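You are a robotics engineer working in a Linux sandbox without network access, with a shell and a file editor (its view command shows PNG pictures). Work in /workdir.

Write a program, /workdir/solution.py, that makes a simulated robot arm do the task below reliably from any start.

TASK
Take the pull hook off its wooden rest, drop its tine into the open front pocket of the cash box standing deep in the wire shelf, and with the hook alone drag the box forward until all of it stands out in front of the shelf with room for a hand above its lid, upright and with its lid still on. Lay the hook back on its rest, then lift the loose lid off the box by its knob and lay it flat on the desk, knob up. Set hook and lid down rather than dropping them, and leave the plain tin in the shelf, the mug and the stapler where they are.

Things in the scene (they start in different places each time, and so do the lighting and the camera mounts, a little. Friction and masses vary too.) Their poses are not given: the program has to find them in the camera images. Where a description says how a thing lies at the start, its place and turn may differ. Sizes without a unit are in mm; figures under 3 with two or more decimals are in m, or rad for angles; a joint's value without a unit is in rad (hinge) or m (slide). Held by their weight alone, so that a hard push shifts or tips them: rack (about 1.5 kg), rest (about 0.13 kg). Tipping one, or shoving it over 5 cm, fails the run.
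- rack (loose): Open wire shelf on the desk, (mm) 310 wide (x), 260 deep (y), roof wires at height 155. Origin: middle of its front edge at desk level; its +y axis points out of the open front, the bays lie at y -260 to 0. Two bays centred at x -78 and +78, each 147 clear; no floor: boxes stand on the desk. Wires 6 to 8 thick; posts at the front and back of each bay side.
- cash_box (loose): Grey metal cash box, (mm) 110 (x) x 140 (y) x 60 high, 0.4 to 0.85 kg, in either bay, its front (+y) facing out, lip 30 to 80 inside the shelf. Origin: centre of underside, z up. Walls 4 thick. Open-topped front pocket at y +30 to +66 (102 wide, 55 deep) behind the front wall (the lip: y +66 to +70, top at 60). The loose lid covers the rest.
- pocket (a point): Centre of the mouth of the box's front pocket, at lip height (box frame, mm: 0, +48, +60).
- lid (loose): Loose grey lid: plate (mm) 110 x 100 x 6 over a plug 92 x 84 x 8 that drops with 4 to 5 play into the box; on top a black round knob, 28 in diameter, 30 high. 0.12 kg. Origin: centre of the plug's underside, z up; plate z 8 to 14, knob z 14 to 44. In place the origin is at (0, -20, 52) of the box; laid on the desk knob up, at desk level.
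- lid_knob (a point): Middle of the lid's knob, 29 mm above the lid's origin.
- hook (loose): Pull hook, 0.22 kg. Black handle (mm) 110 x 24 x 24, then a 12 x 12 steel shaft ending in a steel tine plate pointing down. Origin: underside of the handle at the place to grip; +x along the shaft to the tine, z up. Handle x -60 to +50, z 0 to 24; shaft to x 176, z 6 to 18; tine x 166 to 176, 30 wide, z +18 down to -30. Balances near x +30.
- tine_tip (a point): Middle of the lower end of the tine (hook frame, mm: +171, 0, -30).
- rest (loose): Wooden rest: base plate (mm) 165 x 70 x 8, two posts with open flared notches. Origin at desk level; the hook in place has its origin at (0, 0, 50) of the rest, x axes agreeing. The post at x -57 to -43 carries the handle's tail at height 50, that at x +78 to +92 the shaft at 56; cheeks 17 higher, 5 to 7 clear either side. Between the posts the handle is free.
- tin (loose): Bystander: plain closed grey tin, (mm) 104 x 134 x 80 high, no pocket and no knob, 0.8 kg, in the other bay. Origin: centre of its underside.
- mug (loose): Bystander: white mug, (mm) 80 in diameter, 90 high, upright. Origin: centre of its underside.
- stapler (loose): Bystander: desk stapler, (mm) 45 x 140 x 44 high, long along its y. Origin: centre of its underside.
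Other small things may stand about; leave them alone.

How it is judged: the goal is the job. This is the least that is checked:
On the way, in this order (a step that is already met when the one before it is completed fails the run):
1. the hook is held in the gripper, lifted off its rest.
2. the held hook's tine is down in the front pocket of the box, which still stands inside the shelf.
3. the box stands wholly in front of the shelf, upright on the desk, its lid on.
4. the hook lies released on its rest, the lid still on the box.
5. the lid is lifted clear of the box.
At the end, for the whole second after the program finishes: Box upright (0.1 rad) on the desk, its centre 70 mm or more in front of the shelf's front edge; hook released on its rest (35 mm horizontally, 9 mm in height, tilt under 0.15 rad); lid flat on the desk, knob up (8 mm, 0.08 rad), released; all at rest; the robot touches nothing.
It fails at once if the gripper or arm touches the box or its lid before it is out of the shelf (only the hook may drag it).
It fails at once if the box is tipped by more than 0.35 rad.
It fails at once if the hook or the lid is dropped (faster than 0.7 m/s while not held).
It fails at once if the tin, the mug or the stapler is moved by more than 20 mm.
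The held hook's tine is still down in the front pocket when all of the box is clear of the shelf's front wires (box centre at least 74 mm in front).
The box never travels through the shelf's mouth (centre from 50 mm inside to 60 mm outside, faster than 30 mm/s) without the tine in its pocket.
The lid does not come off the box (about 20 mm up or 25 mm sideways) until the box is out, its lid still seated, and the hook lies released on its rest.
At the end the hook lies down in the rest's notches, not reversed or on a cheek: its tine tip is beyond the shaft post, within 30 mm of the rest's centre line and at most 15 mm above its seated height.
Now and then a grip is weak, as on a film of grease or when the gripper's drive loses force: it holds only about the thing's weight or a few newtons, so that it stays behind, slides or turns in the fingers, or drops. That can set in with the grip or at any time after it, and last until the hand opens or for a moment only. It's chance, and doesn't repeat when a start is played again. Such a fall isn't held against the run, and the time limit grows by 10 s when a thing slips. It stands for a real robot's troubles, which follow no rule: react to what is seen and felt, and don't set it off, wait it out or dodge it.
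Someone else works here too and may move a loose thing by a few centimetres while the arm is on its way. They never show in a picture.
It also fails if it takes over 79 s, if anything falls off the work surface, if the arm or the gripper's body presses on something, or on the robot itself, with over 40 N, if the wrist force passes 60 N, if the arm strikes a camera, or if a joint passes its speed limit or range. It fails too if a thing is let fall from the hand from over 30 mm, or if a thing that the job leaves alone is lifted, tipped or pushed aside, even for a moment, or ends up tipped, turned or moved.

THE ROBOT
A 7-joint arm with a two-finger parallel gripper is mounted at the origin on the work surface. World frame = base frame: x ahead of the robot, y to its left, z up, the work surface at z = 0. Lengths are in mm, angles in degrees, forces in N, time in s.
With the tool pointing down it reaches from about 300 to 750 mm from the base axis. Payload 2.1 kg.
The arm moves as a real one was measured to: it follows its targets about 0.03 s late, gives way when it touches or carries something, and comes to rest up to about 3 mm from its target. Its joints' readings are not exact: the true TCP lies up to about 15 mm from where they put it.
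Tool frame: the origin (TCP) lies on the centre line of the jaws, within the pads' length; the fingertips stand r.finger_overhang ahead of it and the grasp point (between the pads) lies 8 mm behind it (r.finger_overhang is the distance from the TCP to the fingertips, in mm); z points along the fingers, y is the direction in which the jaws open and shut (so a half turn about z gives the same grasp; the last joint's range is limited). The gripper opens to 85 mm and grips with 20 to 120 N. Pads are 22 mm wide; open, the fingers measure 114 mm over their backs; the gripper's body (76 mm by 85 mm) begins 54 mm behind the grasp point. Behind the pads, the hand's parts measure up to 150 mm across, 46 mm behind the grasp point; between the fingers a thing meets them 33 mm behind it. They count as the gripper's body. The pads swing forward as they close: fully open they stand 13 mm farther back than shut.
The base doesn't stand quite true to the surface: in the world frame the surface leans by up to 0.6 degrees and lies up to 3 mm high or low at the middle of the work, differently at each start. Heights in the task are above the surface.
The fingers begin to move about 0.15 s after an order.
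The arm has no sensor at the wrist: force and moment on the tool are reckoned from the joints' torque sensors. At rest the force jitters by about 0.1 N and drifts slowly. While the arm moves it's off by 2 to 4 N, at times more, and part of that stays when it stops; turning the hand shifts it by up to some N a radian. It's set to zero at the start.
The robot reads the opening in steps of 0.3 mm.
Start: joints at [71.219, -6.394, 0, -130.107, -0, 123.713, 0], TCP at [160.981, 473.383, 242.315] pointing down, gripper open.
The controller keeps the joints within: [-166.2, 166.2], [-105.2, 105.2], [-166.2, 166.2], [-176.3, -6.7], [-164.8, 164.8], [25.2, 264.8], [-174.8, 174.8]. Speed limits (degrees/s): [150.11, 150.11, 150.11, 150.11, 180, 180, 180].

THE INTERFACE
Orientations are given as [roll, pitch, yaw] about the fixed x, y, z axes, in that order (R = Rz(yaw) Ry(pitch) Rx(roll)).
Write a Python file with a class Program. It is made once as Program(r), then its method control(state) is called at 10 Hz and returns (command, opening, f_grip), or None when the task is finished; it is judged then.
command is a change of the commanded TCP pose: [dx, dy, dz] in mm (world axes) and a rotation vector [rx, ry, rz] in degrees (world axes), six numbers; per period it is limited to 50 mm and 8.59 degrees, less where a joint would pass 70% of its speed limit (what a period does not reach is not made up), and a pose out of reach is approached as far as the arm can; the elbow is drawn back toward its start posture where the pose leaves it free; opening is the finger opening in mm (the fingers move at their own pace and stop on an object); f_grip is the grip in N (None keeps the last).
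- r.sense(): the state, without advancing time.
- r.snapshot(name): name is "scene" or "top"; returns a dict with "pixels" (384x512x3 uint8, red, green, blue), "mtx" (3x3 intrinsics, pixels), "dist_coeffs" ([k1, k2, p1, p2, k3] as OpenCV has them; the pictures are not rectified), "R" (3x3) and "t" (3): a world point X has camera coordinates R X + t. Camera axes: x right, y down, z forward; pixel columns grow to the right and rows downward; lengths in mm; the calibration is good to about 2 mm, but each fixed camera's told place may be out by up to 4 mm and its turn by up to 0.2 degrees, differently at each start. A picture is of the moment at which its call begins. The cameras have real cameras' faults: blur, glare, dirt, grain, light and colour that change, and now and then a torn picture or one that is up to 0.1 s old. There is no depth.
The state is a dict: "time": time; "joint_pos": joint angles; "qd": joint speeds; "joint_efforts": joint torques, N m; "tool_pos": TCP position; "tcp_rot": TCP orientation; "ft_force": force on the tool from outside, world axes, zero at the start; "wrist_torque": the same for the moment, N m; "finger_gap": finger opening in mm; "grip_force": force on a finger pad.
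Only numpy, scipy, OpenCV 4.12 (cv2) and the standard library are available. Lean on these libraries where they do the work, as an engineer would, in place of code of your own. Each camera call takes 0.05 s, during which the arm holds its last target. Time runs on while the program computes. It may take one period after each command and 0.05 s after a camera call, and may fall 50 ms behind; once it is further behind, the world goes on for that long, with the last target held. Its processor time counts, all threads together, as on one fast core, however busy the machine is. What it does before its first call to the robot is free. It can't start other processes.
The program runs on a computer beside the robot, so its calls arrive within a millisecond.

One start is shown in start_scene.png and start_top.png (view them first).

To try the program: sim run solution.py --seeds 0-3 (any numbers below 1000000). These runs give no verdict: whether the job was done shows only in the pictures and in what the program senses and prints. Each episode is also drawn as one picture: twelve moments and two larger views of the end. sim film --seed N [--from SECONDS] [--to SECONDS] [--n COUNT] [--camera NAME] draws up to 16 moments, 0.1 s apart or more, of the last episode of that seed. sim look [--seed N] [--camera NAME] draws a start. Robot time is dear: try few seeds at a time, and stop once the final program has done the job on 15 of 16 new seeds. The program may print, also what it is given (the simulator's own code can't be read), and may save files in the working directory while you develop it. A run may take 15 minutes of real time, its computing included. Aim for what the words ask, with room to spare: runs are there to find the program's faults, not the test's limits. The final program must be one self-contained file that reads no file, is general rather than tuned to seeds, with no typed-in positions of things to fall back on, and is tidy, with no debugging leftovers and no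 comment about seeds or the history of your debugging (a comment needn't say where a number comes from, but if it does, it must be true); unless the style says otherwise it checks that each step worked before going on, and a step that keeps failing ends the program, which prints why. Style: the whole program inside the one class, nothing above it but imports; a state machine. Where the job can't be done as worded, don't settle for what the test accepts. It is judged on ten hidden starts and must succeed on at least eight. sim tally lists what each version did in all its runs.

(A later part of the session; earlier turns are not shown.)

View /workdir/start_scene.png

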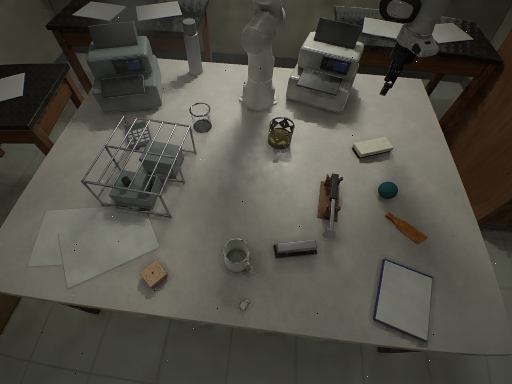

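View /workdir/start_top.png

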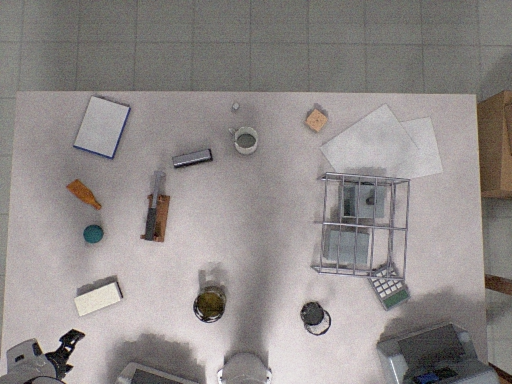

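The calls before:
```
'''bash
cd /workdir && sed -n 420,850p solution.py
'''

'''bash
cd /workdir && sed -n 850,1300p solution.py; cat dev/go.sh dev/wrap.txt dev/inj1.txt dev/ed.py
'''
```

```text

    def hand(self):
        """The tool's pose as the cameras see it."""
        return self.pose(*self.offset(self.now["tool_pos"])) @ self.reading()

    def carried(self):
        return self.hand() @ self.grip

    def wait(self, periods):
        for _ in range(periods):
            yield self.commanded

    def path(self, target, speed, turn, ramp):
        """Poses, one per period, on a straight way to a tool pose, with ramps at both ends."""
        start = self.commanded
        offset = self.offset(target[:3, 3] - self.offset(target[:3, 3]))
        way = self.difference(start, self.pose(*-offset) @ target)
        cruise = 10 * max(np.linalg.norm(way[:3]) / speed, np.linalg.norm(way[3:]) / turn)
        ramp = int(np.ceil(min(ramp, 1.5 * cruise + .5)))
        pace = np.convolve(np.ones(int(np.ceil(cruise + 1e-6))), np.ones(ramp))
        for share in np.cumsum(pace) / pace.sum():
            T = np.eye(4)
            T[:3, :3] = Rotation.from_rotvec(share * way[3:], degrees=True).as_matrix() @ start[:3, :3]
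            T[:3, 3] = start[:3, 3] + share * way[:3]
            yield T

    def move(self, target, speed=200., turn=65.):
        """Move the tool to a pose; a large force makes it give way and is reported to watch()."""
        for _ in range(3):
            calm = self.now["ft_force"]
            for T in self.path(target, speed, turn, 4):
                yield T
                if np.linalg.norm(self.now["ft_force"] - calm) > 24:
                    self.bumped = True
                    yield self.reading()
            yield self.commanded
            lag = self.difference(self.reading(), self.commanded)
            if np.linalg.norm(lag[:3]) < 9 and np.linalg.norm(lag[3:]) < 2:
                break
            # The controller has dropped part of the way, so go on from where the arm is.
            yield from self.wait(2)
            self.commanded = self.reading()

    def carry(self, target, **pace):
        """Move so that the held thing comes to a pose."""
        yield from self.move(target @ np.linalg.inv(self.grip), **pace)

    def lower(self, target, speed, limit):
        """Move the tool down until it arrives or is held up; gives True if it was held up."""
        forces = []
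        for T in self.path(target, speed, 30., 2):
            yield T
            forces.append(self.now["ft_force"][2])
            if len(forces) > 2 and forces[-1] - np.median(forces[:-1]) > limit:
                yield self.commanded
                if self.now["ft_force"][2] - np.median(forces[:-1]) > .8 * limit:
                    yield self.pose(z=(self.now["tool_pos"][2] - T[2, 3]) / 2) @ T
                    return True
        yield from self.wait(1)
        return bool(self.now["ft_force"][2] - np.median(forces) > limit)

    def set_down(self, pose, slow):
        """Lower the held thing toward a pose until it is borne; the last `slow` mm creep."""
        tool = pose @ np.linalg.inv(self.grip)
        if not (yield from self.lower(self.pose(z=slow) @ tool, speed=50, limit=6)):
            yield from self.lower(self.pose(z=-12) @ tool, speed=20, limit=4.5)

    def firm(self):
        return self.now["grip_force"] > .85 * self.force

    def close(self, name, pose, width, force):
        """Close on a thing; gives True if the fingers stop at its width and press firmly."""
        self.opening, self.force = 0., force
        for _ in range(12):
            gap = self.now["finger_gap"]
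            yield self.commanded
            if gap < width + 12 and abs(self.now["finger_gap"] - gap) < .4:
                break
        if abs(self.now["finger_gap"] - width) > 5 or not self.firm():
            return False
        self.held, self.weak, self.slid, self.gripped_at = name, False, False, self.hand()
        self.grip = self.seat = np.linalg.inv(self.gripped_at) @ pose
        return True

    def release(self, rise):
        """Open the fingers and lift the hand off."""
        self.held, self.grip, self.opening = None, None, 56.
        yield from self.wait(5)
        yield from self.move(self.pose(z=rise) @ self.hand(), speed=180)

    def stand_back(self, place):
        """Raise the open hand and draw it aside, so that both cameras see a place."""
        yield from self.release(max(30., 190 - self.hand()[2, 3]))
        hand = self.hand()
        bearing = np.degrees(np.arctan2(place[1, 3], place[0, 3]))
        bearing += 30 if bearing < 20 else -30
        x, y, _ = self.apply(self.pose(yaw=bearing), (400, 0, 0))
        yield from self.move(self.pose(x, y, 260, self.angles(hand)[2], roll=180), speed=330)
        return (yield from self.observe(place, hand=False))

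    # ------------------------------------------------------------------ planning

    def hook_at(self, tip, yaw, pitch=0.):
        return self.pose(*tip, yaw, pitch) @ self.pose(*-np.array(self.TIP))

    def rolled(self, hook, roll):
        """A hook pose turned about the axis of its handle."""
        return hook @ self.pose(z=12, roll=roll) @ self.pose(z=-12)

    def quarter_turns(self, hook):
        """0 for a hook with its tine down, 1 or -1 for one on its side, 2 for one on its back."""
        return (int(round(self.angles(hook)[0] / 90)) + 1) % 4 - 1

    def drag_pose(self, box, x, y, z=DRAG_Z):
        """The hook with its tip at a place in a box, its handle raised as far as the roof allows."""
        tip = self.apply(box, (x, y, z))
        out = self.local(self.rack, tip)[1]
        askew = np.interp(out, (-100, -70), (0, self.angles(np.linalg.inv(self.rack) @ box)[2]))
        pitch = np.interp(out, (-120, -100, -70), (0, 6, 18))
        return self.hook_at(tip, self.angles(self.rack)[2] - 90 + askew, pitch)

    def above_desk(self, tool):
        """A tool pose, raised if need be to keep the fingertips off the desk."""
        corners = self.apply(tool, self.block((-11, 11), (-20, 20), (self.r.finger_overhang,)))
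        return self.pose(z=max(0., 5 - corners[:, 2].min())) @ tool

    def hook_grasp(self):
        """The tool pose for the handle: at the balance, or as near it as the things around allow."""
        _, pitch, yaw = self.angles(self.hook)
        turns = self.quarter_turns(self.hook)
        # A hook that must be rolled over is gripped so that the wrist stays bent while it rolls.
        lean = 22 * np.sign(turns) if turns else np.clip(self.LEAN - pitch, 0, 26)
        things = self.scenery() + ([] if self.mug is None else [(self.mug_model, self.mug)])
        options = []
        for back in (0, 18, 36, 54):
            place = self.apply(self.hook, np.subtract(self.BALANCE, (back, 0, 0)))
            tool = self.above_desk(self.pose(*place, yaw, -lean, 180) @ self.pose(z=8))
            points = self.apply(tool, self.hand_model(56)["points"][::3])
            room = min(self.clearance(model, T, np.vstack([points, points + (0, 0, 25)])) for model, T in things)
            if room > 7:
                return tool
            options.append((room, tool))
        return max(options, key=lambda option: option[0])[1]

    def clearance(self, model, T, points):
        """A lower bound on the distance from points to a posed model."""
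        heights = self.local(T, points) @ model["planes"][:, :3].T + model["planes"][:, 3]
        return np.maximum.reduceat(heights, model["first"], axis=1).min()

    def lid_grasp(self):
        """Jaws along the shelf's front, the hand leaning away from it, fingertips just over the plate."""
        tilt = self.lid @ self.pose(yaw=self.angles(self.rack)[2] - 90 - self.angles(self.lid)[2])
        return tilt @ self.pose(z=32, pitch=-8, roll=180)

    def in_notches(self, hook):
        tail, tip = self.local(self.rest, self.apply(hook, ((-60, 0, 0), self.TIP)))
        return bool(-75 < tail[0] < -48 and abs(tail[1]) < 12 and abs(tip[1]) < 20
                    and abs(tail[2] - 50) < 9 and abs(tip[2] - 20) < 11 and hook[2, 2] > .95)

    def in_pocket(self, hook):
        x, y, z = self.local(self.box, self.apply(hook, self.TIP))
        return bool(abs(x) < 48 and 30 < y < 72 and z < 54)

    def box_is_out(self):
        corners = self.local(self.rack, self.apply(self.box, self.block((-55, 55), (-70,), (0,))))
        return bool(corners[:, 1].min() > 26 and corners[:, 1].mean() > 34)

    def lid_is_laid(self):
        return bool(self.lid[2, 3] < 8 and self.lid[2, 2] > .995)

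    def slipped(self):
        return self.slid or not self.firm()

    def mug_discs(self):
        """The mug and its handle as (x, y, radius) rows."""
        if self.mug is None:
            return np.zeros((0, 3))
        return np.c_[self.apply(self.mug, ((0, 0, 0), (51, 0, 0), (66, 0, 0)))[:, :2], (41, 8, 8)]

    def plan_leg(self, across):
        """Choose the next pull: straight if there is room, else the best that a random search finds.

        Gives the box pose and the tine's place across the pocket for each step along it,
        or nothing if the box cannot go on without touching a loose thing.
        """
        box = np.linalg.inv(self.rack) @ self.box
        mug = len(self.mug_discs())
        things = np.vstack([self.mug_discs(), self.clutter])
        things[:, :2] = self.local(self.rack, things * (1, 1, 0))[:, :2]
        near = (np.abs(things[:, 0] - box[0, 3]) < 160) & (things[:, 1] < 240) | (np.arange(len(things)) < mug)
        things = things[near]
        wires = np.array([(x, y, 4.) for x in (0, 155 * np.sign(box[0, 3])) for y in range(0, -221, -25)])
        best, doubt = np.tile((across, 0.), (6, 1)), np.tile((18., 22.), (6, 1))
        for attempt in range(7):
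            plans = best + doubt * self.rng.standard_normal((200 if attempt else 1, 6, 2))
            plans[0] = best
            plans = np.clip(plans, (-33, -50), (33, 50))
            place, yaw, tine = self.simulate_pulls(box, plans)
            room = np.minimum(self.gaps(things, place, yaw, 55, 70),
                              self.gaps(things[:mug], place + (tine + 130j) * np.exp(1j * yaw), yaw, 12, 70))
            play = self.gaps(wires, place, yaw, 55, 70).min(0)
            if attempt == 0 and room.min() > 18 and play[0] > 0:
                break
            changes = np.abs(np.diff(plans[..., 0], prepend=across)).sum(1)
            cost = (np.maximum(20 - room.min(0), 0) ** 2 + 2 * np.maximum(6 - play, 0) ** 2
                    + .08 * changes + .001 * (plans[..., 1] ** 2).sum(1))
            order = cost.argsort()[:20]
            place, yaw, tine, room = (series[:, order] for series in (place, yaw, tine, room))
            if attempt:
                best, doubt = plans[order[0]], .7 * plans[order].std(0) + .3 * doubt
        count = 6 if attempt else 16
        if room[:count, 0].min() < 0:
            return []
        return [(self.rack @ self.pose(p.real, p.imag, 0, np.degrees(a)), t)
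                for p, a, t in zip(place[:count, 0], yaw[:count, 0], tine[:count, 0])]

    def simulate_pulls(self, box, plans):
        """Slide the box, in the shelf's frame, behind a tine that sticks or slips on the pocket's wall.

        A plan has one (place across the pocket, heading) row per six steps of 5 mm. Gives, per step and
        plan, the box's centre as a complex number, its yaw in radians and the tine's place.
        """
        swing, friction = 75., .22      # the lever of the desk's friction; the tine's friction on the wall
        place = np.full(len(plans), complex(*box[:2, 3]))
        yaw = np.full(len(plans), np.radians(self.angles(box)[2]))
        going, history = np.ones(len(plans), bool), []
        while going.any() and len(history) < 80:
            leg = min(len(history) // 6, plans.shape[1] - 1)
            if len(history) == 6 * leg:
                tine = plans[:, leg, 0]
            lever = tine + 61j
            motion = 5j * going * np.exp(1j * (np.radians(plans[:, leg, 1]) - yaw))
            stuck = motion - 1j * lever * (lever.conj() * motion).imag / (swing ** 2 + np.abs(lever) ** 2)
            slant = stuck.real / np.maximum(stuck.imag, 1e-6)
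            cornered = (np.abs(tine) > 35) & (slant * tine > 0)
            pull = np.where(cornered, slant, np.clip(slant, -friction, friction)) + 1j
            turn = (lever.conj() * pull).imag / swing ** 2
            size = np.maximum(motion.imag, 0) / np.maximum(1 + turn * tine, .3)
            place = place + size * pull * np.exp(1j * yaw)
            yaw = yaw + size * turn
            tine = np.clip(tine + motion.real - size * (pull.real - 61 * turn), -36, 36)
            history.append((place, yaw, tine))
            back = place.imag - 70 * np.cos(yaw)
            going = (back < 44) | (back - 55 * np.abs(np.sin(yaw)) < 34)
        return map(np.array, zip(*history))

    @staticmethod
    def gaps(discs, place, yaw, half_width, half_length):
        """The least distance of any (x, y, radius) disc from each of many rectangles."""
        seen = (discs[:, 0] + 1j * discs[:, 1] - place[..., None]) * np.exp(-1j * yaw)[..., None]
        dx, dy = np.abs(seen.real) - half_width, np.abs(seen.imag) - half_length
        outside = np.sqrt(np.maximum(dx, 0) ** 2 + np.maximum(dy, 0) ** 2)
        return (outside + np.minimum(np.maximum(dx, dy), 0) - discs[:, 2]).min(-1, initial=999.)

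    def free_spot(self, lid):
        """The nearest patch of bare desk, within easy reach, with room for the lid and the hand."""
        rows, columns = self.roughness.shape
        spots = np.stack([*np.meshgrid(np.arange(rows), np.arange(columns), indexing="ij")], -1)
        spots = np.dstack([self.cell_place(spots), np.zeros((rows, columns))])
        taken = np.zeros((rows, columns), bool)
        for T, x, y in ((self.rack, (-175, 175), (-280, 30)), (self.box, (-55, 55), (-70, 70)),
                        (self.rest, (-70, 180), (-45, 45))):
            p = self.local(T, spots)
            taken |= (p[..., 0] > x[0]) & (p[..., 0] < x[1]) & (p[..., 1] > y[0]) & (p[..., 1] < y[1])
        for x, y, radius in np.vstack([self.mug_discs(), self.clutter]):
            cv2.circle(taken.view(np.uint8), self.cell_index(x, y)[::-1], int(radius / self.CELL) + 1, 1, -1)
        room = self.CELL * cv2.distanceTransform((~taken).astype(np.uint8), cv2.DIST_L2, 5)
        rough = cv2.filter2D(self.roughness, -1, self.stencil([((-85, 85), (-80, 80))], self.angles(lid)[2], 120))
        reach = np.linalg.norm(spots, axis=2)
        cost = (((spots[..., :2] - lid[:2, 3]) ** 2).sum(2) / 200 + 5000 * rough + 12 * np.maximum(115 - room, 0)
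                + 10 * np.maximum(np.abs(reach - 530) - 140, 0) + 1000 * (self.local(self.rack, spots)[..., 1] < 100))
        return self.cell_place(np.unravel_index(cost.argmin(), cost.shape))

    # ------------------------------------------------------------------ keeping track of things

    def observe(self, near, hand=True, frames=3):
        """Let the arm settle, take pictures, and measure where the hand really is."""
        yield self.commanded
        views = self.look(frames)
        self.now = self.r.sense()
        self.register(views, near)
        arm, model = self.arm_bodies(self.now["joint_pos"]), self.hand_model(self.now["finger_gap"])
        if hand:
            doubt = 3 if self.sightings else 8
            T, score = self.fit(views, model, self.hand(), (doubt,) * 3 + (0,) * 3, arm + self.load(), 25 * doubt)
            if score > .25:
                self.sightings.append((self.now["tool_pos"], T[:3, 3] - self.now["tool_pos"]))
        self.robot = arm + [(model, self.hand())]
        return views

    def track(self, views, model, T, others=(), guesses=()):
        """Follow a thing that stands on the desk and may have been moved by some centimetres."""
        grid = itertools.product(range(-54, 55, 6), range(-54, 55, 6), [0], [0], [0], (-10, 0, 10))
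        poses = self.nudge(T, np.array(list(grid), float), model["centre"])
        return self.best_fit(views, model, T, poses, (3, 3, 0, 0, 0, 3), others, guesses)

    def best_fit(self, views, model, T, poses, spread, others, guesses=(), edge=1.08):
        """Fit a model where it is expected; the likeliest of other poses wins if it is better by an edge."""
        edges = [[e[::2] if e is not None else e for e in self.outline(view, model, T, others)] for view in views]
        rival = poses[self.score(views, model, edges, poses, "soft").argmax()]
        best, score = self.fit(views, model, T, spread, others, 60)
        for start in (rival, *guesses):
            if np.abs(self.apply(start, model["corners"]) - self.apply(best, model["corners"])).max() > 9:
                other, other_score = self.fit(views, model, start, spread, others, 60)
                if other_score > edge * score:
                    best, score = other, other_score
        return best, score

    def load(self):
        return [(getattr(self, self.held + "_model"), self.carried())] if self.held else []

    def sight_box(self, views, *guesses):
        others = self.robot + self.load() + [(self.rack_model, self.rack)]
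        box, score = self.track(views, self.box_model, self.box, others, guesses)
        if score > .22:
            self.box = box
        return score > .22

    def sight_rest(self, views):
        cradled = self.held != "hook" and self.state != "seek_hook"
        others = self.robot + self.load()
        rest, score = self.track(views, self.cradled_model if cradled else self.rest_model, self.rest, others)
        if score > .17:
            self.rest = rest
        return score > .17

    def sight_mug(self, views):
        """Follow the mug, should it have been moved, unless the arm hides it."""
        if self.mug is None:
            return
        around = self.apply(self.mug, self.drum(50, (90,)))
        if any((self.cast(view, self.project(view, around), self.robot)[1] >= 0).any() for view in views):
            return
        x, y = self.mug[:2, 3]
        mug = self.find_mug(views, (x - 120, x + 120, y - 120, y + 120))
        if mug is not None and np.linalg.norm((mug - self.mug)[:2, 3]) > 8:
            self.mug = mug

    def scenery(self):
        return [(self.rest_model, self.rest), (self.box_model, self.box), (self.rack_model, self.rack)]

    def sight_loose_hook(self, views):
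        if self.in_notches(self.hook):
            before = self.rest
            self.sight_rest(views)
            start, spread = self.rest @ np.linalg.inv(before) @ self.hook, (3, 2, 0, 0, 0, 1)
            hook, score = self.fit(views, self.hook_model, start, spread, self.robot + self.scenery(), 60)
        else:
            hook, score = self.fit(views, self.hook_model, self.hook, (4, 4, 0, 0, 0, 1.5), self.robot + self.scenery())
        if score > .17:
            self.hook = hook
        return score > .17

    def sight_held_hook(self, views):
        """Measure how the hook sits in the fingers: it can slide and turn between the pads."""
        expected = self.hand() @ self.seat
        grid = itertools.product(range(-14, 78, 7), [0], (-16, -8, 0), [0], range(-48, 49, 4), [0])
        steps = np.array(list(grid), float)
        poses = self.nudge(expected, steps * (0, 0, 0, 0, 1, 0), self.local(self.seat, (0, 0, -8)))
        poses = poses @ self.nudge(np.eye(4), steps * (1, 0, 1, 0, 0, 0), np.zeros(3))
        hook, score = self.best_fit(views, self.hook_model, expected, poses, (3, 2, 2, 0, 1.2, 1),
                                    self.robot + self.scenery(), edge=1.2)
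        if score > .17:
            self.grip = np.linalg.inv(self.hand()) @ hook
            change = np.linalg.inv(expected) @ hook
            if np.linalg.norm(self.apply(change, self.BALANCE) - self.BALANCE) > 13 or abs(self.angles(change)[1]) > 6:
                self.seat, self.slid = self.grip, True

    def sight_loose_lid(self, views):
        if np.linalg.norm(self.local(self.box, self.lid[:3, 3]) - (0, -20, 52)) < 7:
            seen = self.sight_box(views)
            if np.linalg.norm(self.apply(self.box, (0, -20, 52)) - self.lid[:3, 3]) > 6:
                self.lid = self.box @ self.pose(0, -20, 52)
            return seen
        lid, score = self.fit(views, self.lid_model, self.lid, (6, 6, 0, 0, 0, 4), self.robot)
        if score > .25:
            self.lid = lid
        return score > .25

    # ------------------------------------------------------------------ geometry

    @staticmethod
    def pose(x=0., y=0., z=0., yaw=0., pitch=0., roll=0.):
        T = np.eye(4)
        T[:3, :3] = Rotation.from_euler("xyz", [roll, pitch, yaw], degrees=True).as_matrix()
        T[:3, 3] = x, y, z
        return T

    @staticmethod
    def apply(T, points):
        return np.asarray(points, float) @ T[:3, :3].T + T[:3, 3]

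    @staticmethod
    def local(T, points):
        return (np.asarray(points, float) - T[:3, 3]) @ T[:3, :3]

    @staticmethod
    def difference(A, B):
        """The shift and the rotation vector, in world axes, that take pose A to pose B."""
        return np.r_[B[:3, 3] - A[:3, 3], Rotation.from_matrix(B[:3, :3] @ A[:3, :3].T).as_rotvec(degrees=True)]

    @staticmethod
    def angles(T):
        """Roll, pitch and yaw of a pose."""
        return Rotation.from_matrix(T[:3, :3]).as_euler("xyz", degrees=True)

    # ------------------------------------------------------------------ models

    @staticmethod
    def block(x, y, z):
        return np.array(list(itertools.product(x, y, z)), float)

    @staticmethod
    def drum(radius, z, sides=12):
        a = np.arange(sides) * 2 * np.pi / sides
        return np.array([[radius * np.cos(t), radius * np.sin(t), h] for t in a for h in z])

    @staticmethod
    def model(parts, spacing):
        """Turn (corner points, tone) convex parts into face planes and points along edges."""
        planes, first, tones, points, along, owner = [], [], [], [], [], []
        for k, (corners, tone) in enumerate(parts):
            hull = ConvexHull(corners)
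            first.append(len(planes))
            planes.extend(np.unique(hull.equations.round(5), axis=0))
            tones.append(tone)
            for i, j in itertools.product(range(len(hull.simplices)), range(3)):
                other = hull.neighbors[i, j]
                if other < i or hull.equations[i, :3] @ hull.equations[other, :3] > .999:
                    continue
                a, b = corners[np.delete(hull.simplices[i], j)]
```

```text
                a, b = corners[np.delete(hull.simplices[i], j)]
                length = np.linalg.norm(b - a)
                count = int(round(length / spacing))
                for s in (np.arange(count) + .5) / max(count, 1):
                    points.append(a + s * (b - a))
                    along.append((b - a) / length)
                    owner.append(k)
        corners = np.vstack([corners for corners, _ in parts])
        return dict(planes=np.array(planes), first=np.array(first), tones=np.array(tones),
                    points=np.array(points), along=np.array(along), owner=np.array(owner),
                    corners=corners, centre=corners.mean(0))

    def build_models(self):
        """Solid models of the things. "spots" pairs dark places with lighter ones; "wires" are thin lines."""
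        B = self.block
        hook = [(B((-60, 50), (-12, 12), (0, 24)), self.BLACK),
                (B((50, 166), (-6, 6), (6, 18)), self.SHINY),
                (B((166, 176), (-15, 15), (-30, 18)), self.SHINY)]
        rest = [(B((-65, 100), (-35, 35), (0, 8)), self.WOOD)]
        for x, seat, gap in (((-57, -43), 50, 17), ((78, 92), 56, 11)):
            rest.append((B(x, (-gap - 4, gap + 4), (8, seat)), self.WOOD))
            for s in (-1, 1):
                cheek = [B(x, (s * (gap + out), s * (gap + out + 7)), (z,))
                         for out, z in ((-1, seat), (8, seat + 17))]
                rest.append((np.vstack(cheek), self.WOOD))
        body = [(B((-55, 55), (-70, 30), (0, 60)), self.GREY),
                (B((-55, 55), (66, 70), (0, 60)), self.GREY),
                (B((-55, -51), (30, 66), (0, 60)), self.GREY),
                (B((51, 55), (30, 66), (0, 60)), self.GREY),
                (B((-51, 51), (30, 66), (0, 58)), self.SHADE)]
        lid = [(B((-55, 55), (-50, 50), (8, 14)), self.GREY), (self.drum(14.3, (14, 44)), self.BLACK)]
        wires = [((-155, y, 155), (155, y, 155)) for y in np.linspace(0, -260, 6)]
        wires.append(((-155, -260, 45), (155, -260, 45)))
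        for x in (-155, 0, 155):
            wires += [((x, 0, z), (x, -260, z)) for z in (4, 155)]
            wires += [((x, y, 4), (x, y, 155)) for y in (0, -260)]
        rack = [(B(*np.sort(wire, axis=0).T + (-3.5, 3.5)), self.SHINY) for wire in wires]
        self.hook_model = self.model(hook, 5)
        self.bar_model = self.model([hook[0], (B((50, 176), (-6, 6), (6, 18)), self.SHINY)], 6)
        self.tine_model = self.model([(B((166, 176), (-15, 15), (-30, 4)), self.SHINY)], 3)
        self.mug_model = self.model([(self.drum(41, (0, 90)), self.SHINY),
                                     (B((40, 74), (-6, 6), (15, 80)), self.SHINY)], 1000)
        self.rest_model = self.model(rest, 6)
        self.cradled_model = self.model(rest + [(c + (0, 0, 50), t) for c, t in hook], 6)
        self.lid_model = self.model(lid, 5)
        self.open_box_model = self.model(body, 7)
        self.box_model = self.model(body + [(c + (0, -20, 52), t) for c, t in lid], 7)
        knob = [(x, y, 40) for x in (-7, 0, 7) for y in (-7, 0, 7)]
        plate = [(x, y, 14) for x in (-45, -30, 30, 45) for y in (-38, -24, 24, 38)]
        pocket = [(x, y, 8) for x in range(-42, 43, 14) for y in (60, 68, 76)]
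        self.lid_model["spots"] = [(np.array(knob), np.array(plate))]
        self.box_model["spots"] = [(np.add(dark, (0, -20, 52)), np.add(plate, (0, -20, 52)))
                                   for dark in (knob, pocket)]
        ball = np.vstack([self.drum(1, (0,), sides=8), self.drum(.62, (-.85, .85), sides=4)])
        links = ((2, (0, 0, -316), (82, 0, 0), 85), (4, (0, 0, -384), (0, 35, 0), 80),
                 (5, (0, 0, 0), (88, 30, 0), 62), (6, (0, 0, -45), (0, 0, 75), 52),
                 (6, (0, 0, 82), (45, 45, 82), 34))
        self.link_models = [(k, self.model([(np.vstack([a + radius * ball, b + radius * ball]), self.SHINY)], 1000))
                            for k, a, b, radius in links]
        self.rim_model = dict(wires=self.drum(38, (90,), sides=32), centre=np.zeros(3))
        self.hands = {}
        self.rack_model = self.model(rack, 1000)
        self.rack_model["wires"] = np.vstack([np.linspace(a, b, 16)[1:-1] for a, b in wires])

    def hand_model(self, gap):
        """The gripper in the tool frame, its finger linkage drawn for an opening."""
        gap = 2 * round(gap / 2)
        if gap not in self.hands:
            root, crank = np.array([13.2, -90.7]), np.array([30.6, -96.7])
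            reach = gap / 2 - 5.7
            knuckle = root + (reach, np.sqrt(57.5 ** 2 - reach ** 2))
            heel, tip = knuckle + (18, -6.5), knuckle[1] + 44.5
            turn = np.arctan2(*(knuckle - root)[::-1]) - .99
            elbow = crank + 31.7 * np.array([np.cos(turn), np.sin(turn)])
            pad = [(gap / 2 + out, tip - back) for out, back in ((1, 0), (6, 0), (1, 38), (12, 22), (12, 38))]
            octagon = self.drum(1, (0,), sides=8)[:, :2]
            links = [(np.array(pad), 9.5)]
            for a, b, radius, width in ((root, knuckle, 4.5, 16), (crank, elbow, 5, 9),
                                        (elbow, heel, 4.5, 11), (knuckle, heel, 5, 11)):
                links.append((np.vstack([a + radius * octagon, b + radius * octagon]), width))
            parts = [(np.array([(x, side * y, z) for y, z in shape for x in (-width, width)]), self.BLACK)
                     for shape, width in links for side in (-1, 1)]
            parts.append((self.drum(36.5, (-162, -114)), self.BLACK))
            parts.append((np.vstack([self.block((-15, 15), (-37, 37), (-114, -92)),
                                     self.block((-15, 15), (-16, 16), (-71,))]), self.BLACK))
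            self.hands[gap] = self.model(parts, 5)
        return self.hands[gap]

    def arm_bodies(self, joints):
        """Rough hulls of the arm's links, to tell what it hides from the cameras."""
        T, frames = np.eye(4), []
        for (a, d, twist), q in zip(self.LINKS, joints):
            T = T @ self.pose(a, roll=twist) @ self.pose(z=d, yaw=q)
            frames.append(T)
        return [(model, frames[k]) for k, model in self.link_models]

    # ------------------------------------------------------------------ vision

    def look(self, frames=3):
        """Take both cameras' pictures; the median of three drops grain and torn frames."""
        views = []
        for name in ("top", "scene"):
            shots = [self.r.snapshot(name) for _ in range(frames)]
            shot, pixels = shots[0], shots[0]["pixels"]
            if frames == 3:
                a, b, c = (s["pixels"] for s in shots)
                pixels = np.maximum(np.minimum(a, b), np.minimum(np.maximum(a, b), c))
            K = np.array(shot["mtx"], float)
            if name not in self.maps:
                self.maps[name] = cv2.initUndistortRectifyMap(
                    K, np.array(shot["dist_coeffs"]), None, K, pixels.shape[1::-1], cv2.CV_32FC1)
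            rgb = cv2.remap(pixels, *self.maps[name], cv2.INTER_CUBIC).astype(np.float32)
            grey = cv2.cvtColor(rgb, cv2.COLOR_RGB2GRAY)
            desk = cv2.blur(cv2.dilate(cv2.blur(grey, (5, 5)), np.ones((31, 31), np.uint8)), (31, 31))
            brown = 2 * (rgb[..., 0] - rgb[..., 1]) / (grey + .2 * desk + 1)
            light = np.log(np.maximum(grey, 0) / (desk + 1) + .12)
            ridge = np.minimum(np.abs(light - cv2.medianBlur(light, 5)), .15)
            image = cv2.merge([light, brown])
            R, t = np.array(shot["R"], float), np.array(shot["t"], float)
            views.append(dict(name=name, M=K @ R, eye=-R.T @ t, told=-R.T @ t, rgb=rgb,
                              ridge=cv2.GaussianBlur(ridge, (0, 0), .9),
                              sharp=cv2.GaussianBlur(image, (0, 0), .5),
                              soft=cv2.GaussianBlur(image, (0, 0), 1.3)))
        return views

    def register(self, views, near):
        """Shift the scene camera so that it agrees with the top camera around a place."""
        places, shifts = map(np.array, zip(*self.anchors))
        weights = 1 / (np.linalg.norm(places[:, :2] - near[:2, 3], axis=1) + 30) ** 2
        views[1]["eye"] = views[1]["told"] + weights @ shifts / weights.sum()

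    @staticmethod
    def project(view, points):
        h = (points - view["eye"]) @ view["M"].T
        return h[..., :2] / h[..., 2:]

    def cast(self, view, pixels, bodies):
        """Cast rays at posed models; gives per ray the depth, body, part and tone it meets."""
        rays = np.c_[pixels, np.ones(len(pixels))] @ np.linalg.inv(view["M"]).T
        n = np.arange(len(rays))
        depth, body, part = np.full(len(n), np.inf), np.full(len(n), -1), np.full(len(n), -1)
        tone = np.tile(self.DESK, (len(n), 1))
        for k, (model, T) in enumerate(bodies):
            normals = model["planes"][:, :3] @ T[:3, :3].T
            height = normals @ (view["eye"] - T[:3, 3]) + model["planes"][:, 3]
            slope = rays @ normals.T + 1e-12
            t = -height / slope
            entering = np.where(slope < 0, t, -np.inf)
            enter = np.maximum.reduceat(entering, model["first"], axis=1)
            leave = np.minimum.reduceat(np.where(slope > 0, t, np.inf), model["first"], axis=1)
            enter[enter >= leave] = np.inf
            nearest = enter.argmin(1)
            d = enter[n, nearest]
            hit = d < depth
            face = (entering == d[:, None]).argmax(1)[hit]
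            depth[hit], body[hit], part[hit] = d[hit], k, nearest[hit]
            tone[hit] = model["tones"][nearest[hit]]
            tone[hit, 0] *= np.where(normals[face, 2] > .7, 1., .7)
        return depth, body, part, tone

    def outline(self, view, model, T, others):
        """The model's edge points that a view should show, their normals and their contrast."""
        if "wires" in model:
            return [model["wires"].astype(np.float32), None, None, None, np.ones(len(model["wires"]))]
        points = self.apply(T, model["points"])
        uv = self.project(view, points)
        tangent = self.project(view, points + model["along"] @ T[:3, :3].T) - uv
        length = np.linalg.norm(tangent, axis=1) + 1e-9
        normal = tangent[:, ::-1] * (1, -1) / length[:, None]
        own_depth = (points - view["eye"]) @ view["M"][2]
        bodies = [(model, T)] + list(others)
        keep, tones = np.zeros(len(uv), bool), []
        clear = length > .08
        for side in (1, -1):
            depth, body, part, tone = self.cast(view, uv + .6 * side * normal, bodies)
            keep |= (body == 0) & (part == model["owner"])
            clear &= (depth > own_depth - 3) | ((body == 0) & (part == model["owner"]))
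            tones.append(tone)
        contrast = tones[0] - tones[1]
        contrast[:, 0] = np.log((tones[0][:, 0] + .12) / (tones[1][:, 0] + .12))
        shiny = np.isnan(contrast[:, 0])
        contrast[shiny, 0] = 0
        size = np.linalg.norm(contrast, axis=1)
        keep &= clear & (shiny | (size > .15))
        contrast /= size[:, None] + 1e-9
        weight = np.where(shiny, .5, np.clip(size, .3, 1.))
        return [a[keep].astype(np.float32) for a in (model["points"], normal, contrast, shiny, weight)]

    def agreement(self, view, edges, poses, level):
        """Weighted sum, per pose, of how well the picture shows the expected edges."""
        points, normal, contrast, shiny, weight = edges
        if not len(points):
            return np.zeros(len(poses))
        u, v = self.pixels(view, poses, points)
        if normal is None:
            return cv2.remap(view["ridge"], u, v, cv2.INTER_LINEAR) @ weight / .15
        du, dv = normal.T * (.8 if level == "sharp" else 1.8)
        step = (cv2.remap(view[level], u + du, v + dv, cv2.INTER_LINEAR)
                - cv2.remap(view[level], u - du, v - dv, cv2.INTER_LINEAR))
        signed = step[..., 0] * contrast[:, 0] + step[..., 1] * contrast[:, 1]
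        response = np.where(shiny > 0, np.abs(step[..., 0]), signed)
        return response / (np.abs(response) + .3) @ weight

    def darkness(self, views, model, poses):
        """How much darker, per pose, the model's dark spots look than the light ones by them."""
        total = np.zeros(len(poses))
        for view, spots in itertools.product(views, model.get("spots", ())):
            dark, light = (cv2.remap(view["sharp"], *self.pixels(view, poses, points), cv2.INTER_LINEAR)
                           [..., 0].mean(1) for points in spots)
            total += np.tanh(light - dark) / len(views) / len(model["spots"])
        return total

    @staticmethod
    def pixels(view, poses, points):
        """Columns and rows of model points, one line per pose."""
        A = (view["M"] @ poses[:, :3, :3]).astype(np.float32)
        b = ((poses[:, :3, 3] - view["eye"]) @ view["M"].T).astype(np.float32)
        h = (A.reshape(-1, 3) @ points.T.astype(np.float32)).reshape(len(poses), 3, -1) + b[:, :, None]
        return h[:, 0] / h[:, 2], h[:, 1] / h[:, 2]

    def score(self, views, model, edges, poses, level):
        seen = sum(self.agreement(view, e, poses, level) for view, e in zip(views, edges))
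        return seen / (sum(e[4].sum() for e in edges) + 5) + .4 * self.darkness(views, model, poses)

    @staticmethod
    def nudge(T, steps, pivot):
        """Poses reached from T by steps (mm and degrees, its own axes) about a pivot."""
        D = np.tile(np.eye(4), (len(steps), 1, 1))
        D[:, :3, :3] = Rotation.from_rotvec(steps[:, 3:], degrees=True).as_matrix()
        D[:, :3, 3] = steps[:, :3] + pivot - D[:, :3, :3] @ pivot
        return T @ D

    def search(self, views, model, T, spread, level, others=(), count=120, rounds=6):
        """Cross-entropy search for the pose near T that the pictures agree with best."""
        edges = [self.outline(v, model, T, others) for v in views]
        pivot = model["centre"]
        spread = np.array(spread, float)
        mean, root = np.zeros(6), np.diag(spread)
        best, best_score = mean, -1.
        for i in range(rounds):
            steps = mean + self.rng.standard_normal((count * (2 if i == 0 else 1), 6)) @ root.T
            steps[:2] = mean, best
            poses = self.nudge(T, steps, pivot)
            score = self.score(views, model, edges, poses, level)
            order = np.argsort(.003 * ((steps / (spread + 1e-3)) ** 2).sum(1) - score)[:12]
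            best, best_score = steps[order[0]], score[order[0]]
            weights = np.log(12.5 / np.arange(1, 13))
            weights /= weights.sum()
            mean = weights @ steps[order]
            centred = steps[order] - mean
            cov = .85 * (centred.T * weights) @ centred + .15 * root @ root.T
            root = np.linalg.cholesky(cov + 1e-12 * np.eye(6))
        return self.nudge(T, best[None], pivot)[0], best_score

    def fit(self, views, model, T, spread, others=(), count=120):
        """Coarse then fine search; spread is the doubt in x, y, z, roll, pitch and yaw."""
        T, _ = self.search(views, model, T, spread, "soft", others, count, 5)
< truncated lines 258-297 >
...ch the roof's grid of wires; gives both ways round, the likelier first."""
        ridges = [self.plan_view(view, 155, "ridge") for view in views]
        ridge = cv2.GaussianBlur(np.sqrt(ridges[0] * ridges[1]), (0, 0), 1.)
        ridge -= cv2.blur(ridge, (15, 15))
        wires = [((-155, 155), (y, y)) for y in np.linspace(-130, 130, 6)]
        wires += [((x, x), (-130, 130)) for x in (-155, 0, 155)]
        yaws = np.arange(-90, 90, 4.)
        scores = np.array([cv2.filter2D(ridge, -1, self.stencil(wires, yaw, 205), borderType=cv2.BORDER_CONSTANT)
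                           for yaw in yaws])
        x, y, yaw = self.peaks(scores, yaws, 1)[0]
        fits = [self.search(views, self.rack_model, self.pose(x, y, 0, yaw + flip) @ self.pose(y=130),
                            (3, 3, 0, 0, 0, 1.2), "ridge", count=50, rounds=5) for flip in (0, 180)]
        return [T for T, _ in sorted(fits, key=lambda f: -f[1])]

    def find_box(self, views):
        """Try the box all over both bays."""
        grid = itertools.product(range(-20, 21, 5), range(-60, 61, 4), [0], [0], [0], (-6, 0, 6))
        steps, fits = np.array(list(grid), float), []
        for bay in (-78, 78):
            T = self.rack @ self.pose(bay, -125)
            poses = self.nudge(T, steps, np.zeros(3))
            edges = [self.outline(view, self.box_model, T, ()) for view in views]
            start = poses[self.score(views, self.box_model, edges, poses, "soft").argmax()]
            fits.append(self.fit(views, self.box_model, start, (4, 4, 0, 0, 0, 4), [(self.rack_model, self.rack)], 80))
        return max(fits, key=lambda f: f[1])

    def find_rest(self, views):
        """Match the brown base plate, then try the rest with its hook there, both ways round."""
        plans = [self.plan_view(view, 8)[..., 1] for view in views]
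        brown = sum(np.clip(plan - np.median(plan) - .05, 0, .25) for plan in plans)
        yaws = np.arange(-90, 90, 12.)
        scores = np.array([cv2.filter2D(brown, -1, self.stencil([((-82, 82), (-35, 35))], yaw, 92)) for yaw in yaws])
        fits = [self.search(views, self.cradled_model, self.pose(x, y, 0, yaw + flip) @ self.pose(-17.5),
                            (7, 9, 0, 0, 0, 6), "soft", count=60, rounds=4)
                for x, y, yaw in self.peaks(scores, yaws, 3, 100) for flip in (0, 180)]
        return self.fit(views, self.cradled_model, max(fits, key=lambda f: f[1])[0], (3, 3, 0, 0, 0, 2), count=60)

    def anchor(self, views, model, T):
        """Fit a thing standing on the desk in each camera alone, and note how the two differ."""
        views[1]["eye"] = views[1]["told"]
        fits = [self.fit([view], model, T, (6, 5, 0, 0, 0, 1), count=60)[0] for view in views]
        top, scene = (self.apply(F, model["centre"]) for F in fits)
        self.anchors.append((top, top - scene))
        return fits[0]

    def find_mug(self, views, area):
        """The round rim of the mug's size and height that both cameras show, x toward its handle."""
        turns, rings = np.arange(32) * np.pi / 16, []
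        for view in views:
            light = self.plan_view(view, 90, area=area)[..., 0]
            gx, gy = cv2.Sobel(light, -1, 0, 1, scale=.25), cv2.Sobel(light, -1, 1, 0, scale=.25)
            ring = np.zeros_like(light)
            for c, s in zip(np.cos(turns).tolist(), np.sin(turns).tolist()):
                edge = np.clip(np.abs(gx * c + gy * s) - np.abs(gy * c - gx * s), -.06, .06)
                inward = np.float32([[1, 0, -38 * s / self.CELL - .5], [0, 1, -38 * c / self.CELL - .5]])
                ring += cv2.warpAffine(cv2.blur(edge, (2, 2)), inward, light.shape[::-1])
            rings.append(ring / (.06 * len(turns)))
        score = np.minimum(*rings)
        if score.max() < .45:
            return None
        x, y = np.array(area[::2]) + self.CELL * np.array(np.unravel_index(score.argmax(), score.shape))
        x, y = self.search(views, self.rim_model, self.pose(x, y), (4, 4, 0, 0, 0, 0), "ridge", count=40)[0][:2, 3]
        poses = np.array([self.pose(x, y, 0, yaw) for yaw in range(0, 360, 8)])
        handle = self.block((52, 57, 62, 67), (-4, 0, 4), (45, 60))
        ridge = [cv2.remap(view["ridge"], *self.pixels(view, poses, handle), cv2.INTER_LINEAR).mean(1) for view in views]
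        return poses[(ridge[0] * (ridge[1] + ridge[1].mean())).argmax()]

    def find_clutter(self, views):
        """Dark things on the desk before the shelf, as small (x, y, radius) discs."""
        dark = np.maximum(*(cv2.erode(self.plan_view(view, 20)[..., 0], np.ones((3, 3))) for view in views)) < -.65
        places = self.cell_place(3 * np.argwhere(dark[::3, ::3]))
        places = np.c_[places, np.full(len(places), 6.)]
        return places[self.local(self.rack, places)[:, 1] > 30]

    def find_roughness(self, views):
        """A plan view of the edges on the desk: bare desk has none."""
        light = cv2.GaussianBlur(self.plan_view(views[0], 10)[..., 0], (0, 0), 1.)
        return np.clip(cv2.morphologyEx(light, cv2.MORPH_GRADIENT, np.ones((3, 3))) * 8 - .8, 0, 1)

    def find_hook(self, views):
        """Look for handle and shaft on the rest and wherever a dark bar lies near their last place."""
        others = self.robot + self.scenery()
        yaws = np.arange(-90, 90, 10.)
        bars = [self.stencil([((-52, 52), (-9, 9))], yaw, 66)
                - self.stencil([((-52, 52), (-30, -20)), ((-52, 52), (20, 30))], yaw, 66) for yaw in yaws]
        near = np.zeros(self.roughness.shape, np.float32)
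        cv2.circle(near, self.cell_index(*self.hook[:2, 3])[::-1], int(240 / self.CELL), 1, -1)
        grid = itertools.product((-16, -8, 0, 8, 16), (-4, 0, 4), (-8, 0, 8), [0], range(-24, 25, 6), (-5, 0, 5))
        steps, ranked = np.array(list(grid), float), []
        for z in (22, 52):
            plans = [self.plan_view(view, z) for view in views]
            darker = sum(np.clip(self.plan_view(first, z)[..., 0] - plan[..., 0], 0, .8)
                         for first, plan in zip(self.first_views, plans))
            black = sum(np.clip(-plan[..., 0], 0, .7) - np.clip(plan[..., 1], 0, .7) for plan in plans)
            for cue in (darker, black):
                scores = np.array([near * cv2.filter2D(cue, -1, bar) for bar in bars])
                for (x, y, yaw), flip in itertools.product(self.peaks(scores, yaws, 3), (0, 180)):
                    level = self.pose(x, y, z - 2, yaw + flip) @ self.pose(5, 0, -12)
                    poses = self.nudge(level, steps, np.array((-5., 0, 12)))
                    edges = [[e[::3] for e in self.outline(view, self.bar_model, level, ())] for view in views]
                    score = self.score(views, self.bar_model, edges, poses, "soft")
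                    ranked.append((score.max(), poses[score.argmax()]))
        bar, score = self.fit(views, self.bar_model, self.rest @ self.pose(z=50), (4, 3, 0, 0, 0, 1.5), others, 60)
        fits = [(bar, 1.12 * score)]
        for _, T in sorted(ranked, key=lambda f: -f[0])[:5]:
            fits.append(self.fit(views, self.bar_model, T, (5, 4, 4, 0, 3, 3), others))
        # Height is hard to see, so prefer the ways in which it can lie, as (handle's height, pitch):
        # with its shaft on the box's lip; else flat, on its tine, or on its tine and the rest's plate.
        free = max(fits[1:], key=lambda f: f[1])[0]
        x, y, _ = self.local(self.box, self.apply(free, self.TIP))
        ways = [(25.2, -14.3)] if abs(x) < 55 and 25 < y < 72 else [(12.5, -.6), (19, -7.4), (25, -5.4)]
        for z, pitch in ways[:3 if np.linalg.norm((free - self.rest)[:2, 3]) < 130 else 2]:
            T = self.pose(*self.apply(free, (-5, 0, 12))[:2], z, self.angles(free)[2], pitch) @ self.pose(5, 0, -12)
            bar, score = self.fit(views, self.bar_model, T, (9, 6, 0, 0, 0, 2), others, 80)
            fits.append((bar, 1.1 * score))
        bar, score = max(fits, key=lambda f: f[1])
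        return self.find_tine(views, bar), score

    def find_tine(self, views, bar):
        """Roll a bar's pose so that the tine lies where the pictures show it."""
        _, pitch, yaw = self.angles(bar)
        bar = self.pose(*self.apply(bar, (0, 0, 12)), yaw, pitch) @ self.pose(z=-12)
        if self.in_pocket(bar):
            return bar
        others = self.robot + self.scenery() + [(self.bar_model, bar)]
        rolls, seen, expected = (0, 90, -90, 180), np.zeros((4, 5)), np.zeros((4, 1))
        for k, roll in enumerate(rolls):
            T = self.rolled(bar, roll)
            poses = self.nudge(T, np.eye(6)[0] * np.arange(-4, 5, 2)[:, None], np.zeros(3))
            for view in views:
                edges = self.outline(view, self.tine_model, T, others)
                seen[k] += self.agreement(view, edges, poses, "sharp")
                expected[k] += edges[4].sum()
        share = (seen / (expected + 4)).max(1)
        # The tine can point down only if there is room for it under the shaft, and then it mostly does.
        share[0] = 1.5 * share[0] + .03 if self.apply(bar, self.TIP)[2] > -14 else 0
        share[3] *= .88     # an upturned tine shares edges with the shaft, which flatters it
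        return self.rolled(bar, rolls[share.argmax()])

    def find_lid(self, views):
        """Look for the lid knob up: seated on the box, flat on the desk, or askew on or against the box."""
        others = self.robot + [(self.open_box_model, self.box)]
        seated = self.box @ self.pose(0, -20, 52)
        fits = [(seated, 1.1 * self.fit(views, self.lid_model, seated, (2, 2, 0, 0, 0, 2), others, 40)[1])]
        for z, reach in ((0, 160), (28, 110), (58, 70)):
            T = self.pose(*self.lid[:2, 3], z, self.angles(self.lid)[2])
            span = range(-reach, reach + 1, 8)
            steps = np.array(list(itertools.product(span, span, [0], [0], [0], (-30, -15, 0, 15, 30))), float)
            poses = self.nudge(T, steps, np.zeros(3))
            edges = [[e[::3] for e in self.outline(view, self.lid_model, T, ())] for view in views]
            T = poses[self.score(views, self.lid_model, edges, poses, "soft").argmax()]
            if z == 0:
                flat, score = self.fit(views, self.lid_model, T, (5, 5, 0, 0, 0, 8), others)
                fits.append((flat, 1.1 * score))
            T, _ = self.search(views, self.lid_model, T, (10, 10, 10, 16, 16, 10), "soft", others, 250)
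#!/bin/bash
cd /workdir; cat solution.py dev/wrap.txt $2 > dev/run.py; sim run dev/run.py --seeds $1 | cut -c1-260


Base = Program
import pickle, time, sys, os
np.set_printoptions(precision=1, suppress=True, linewidth=200)
class Rec:
    def __init__(s, r): s.r=r; s.finger_overhang=r.finger_overhang; s.shots=[]
    def sense(s): return s.r.sense()
    def snapshot(s, n):
        x=s.r.snapshot(n); s.shots.append((n,x)); return x
class Program(Base):
    def __init__(s, r):
        s.log=[]; s.looks=[]; s.lines=[]
        Base.__init__(s, Rec(r))
    def say(s,*a): s.lines.append(' '.join(map(str,a)))
    def f(s,T): return str(np.r_[T[:3,3],s.angles(T)])
    def enter(s, st):
        s.say('%.1f'%s.now['time'],'==>',st); Base.enter(s,st)
    def retry(s,why,st):
        s.say('!!!',why); print('%.1f'%s.now['time'],end=' '); return Base.retry(s,why,st)
    def look(s,frames=3):
        s.r.shots=[]; v=Base.look(s,frames)
        keep={k:getattr(s,k,None) for k in 'rack box lid rest hook mug grip seat sightings roughness anchors held state clutter'.split()}
        s.looks.append(dict(keep=keep,now=s.r.sense(),fits=[],shots={n:dict([x for m,x in s.r.shots if m==n][0],pixels=np.median([x['pixels'] for m,x in s.r.shots if m==n],0).astype(np.uint8) if SLOW else [x['pixels'] for m,x in s.r.shots if m==n]) for n in ('top','scene')}))
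        s.say('  look',len(s.looks)-1,'t=%.1f'%s.r.sense()['time']); return v
    def fit(s,views,model,T,*a,**k):
        F,sc=Base.fit(s,views,model,T,*a,**k)
        name=([n for n,m in vars(s).items() if m is model]+['hand'])[0]
        s.looks[-1]['fits'].append((name,F,sc,views[-1]['eye']))
        s.say('    %-14s %.2f'%(name,sc),s.f(F),'d',s.difference(T,F), ('off %s'%(F[:3,3]-s.now['tool_pos'])) if name=='hand' else '')
        return F,sc
    def track(s,views,model,T,*a,**k):
        F,sc=Base.track(s,views,model,T,*a,**k)
        if np.linalg.norm((F-T)[:2,3])>12: print('%.1f'%s.now['time'],s.state,'SHIFT',[n for n,m in vars(s).items() if m is model],(F-T)[:2,3],'%.2f'%sc)
        return F,sc
    def lower(s,t,speed,limit):
        x=yield from Base.lower(s,t,speed,limit)
        s.say('  lower',x,'short by %.1f'%(s.hand()[2,3]-t[2,3]),'Fz',np.array([l[1]['ft_force'][2] for l in s.log[-12:]]), 'thing z %.1f'%s.carried()[2,3] if s.held else ''); return x
    def plan_leg(s,a):
        x=Base.plan_leg(s,a); I=np.linalg.inv(s.rack)
        s.say('  leg from',s.f(I@s.box),'across %.0f'%a,'to',x and (s.f(I@x[-1][0]),round(x[0][1]),round(x[-1][1])),'mug',s.mug is not None and s.f(I@s.mug)); return x
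    def control(s,st):
        s.log.append((s.state,st,s.commanded,s.held))
        try:
            o=INJECT(s,st) or Base.control(s,st)
        except Exception:
            import traceback; print(traceback.format_exc()); o=None
        if o is None or st['time']>88:
            o=None
            tag='%d_%d'%(os.getpid(),s.looks[0]['fits'][0][1][0,3])
            open('/workdir/data/run_%s.txt'%tag,'w').write('\n'.join(s.lines))
            pickle.dump((s.log,[dict(L,shots={n:dict(x,pixels=[cv2.imencode('.png',np.maximum(np.minimum(x['pixels'][0],x['pixels'][-1]),np.minimum(np.maximum(x['pixels'][0],x['pixels'][-1]),x['pixels'][len(x['pixels'])//2])))[1]]) for n,x in L['shots'].items()}) for L in s.looks]),open('/workdir/data/run_%s.pkl'%tag,'wb'))
            if o is None:
                h=[l[1] for l in s.log if l[3]]
                print('log',tag,'t=%.1f'%st['time'],'min grip %.0f'%min([x['grip_force'] for x in h]+[999]))
        return o
SLOW=False
def INJECT(s,st): return None
# dev fault injection: let go of the load for a moment, once, at a chosen point
PLAN={0:('face_box',12),1:('return_hook',7),2:('face_box',10),3:('return_hook',9)}
def INJECT(s,st):
    if s.rest is None: return None
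    if not hasattr(s,'inj'):
        ref={0:(463,338),1:(422,401),2:(516,205),3:(481,365)}
        k=min(ref,key=lambda k:np.hypot(*(s.rest[:2,3]-ref[k]))); s.inj=[*PLAN[k],0]
    if s.state==s.inj[0] or s.inj[2]>=s.inj[1]: s.inj[2]+=1
    if s.inj[1]<=s.inj[2]<s.inj[1]+3:
        s.weak=True
        c,o,f=Base.control(s,st); return c,40,f
P='/workdir/solution.py'
s=open(P).read()
def rep(a,b):
    global s
    assert s.count(a)==1,(s.count(a),a)
    s=s.replace(a,b)
def fn(name,new):
    """replace a method"""
    global s
    import re
    a=s.index('    def %s('%name); m=re.search(r'\n    (def |@|# -----)',s[a+5:])
    b=a+5+m.start()+1 if m else len(s)
    s=s[:a]+(new.strip('\n')+('\n\n' if m else '\n') if new else '')+s[b:]
def save(): open(P,'w').write(s)
```

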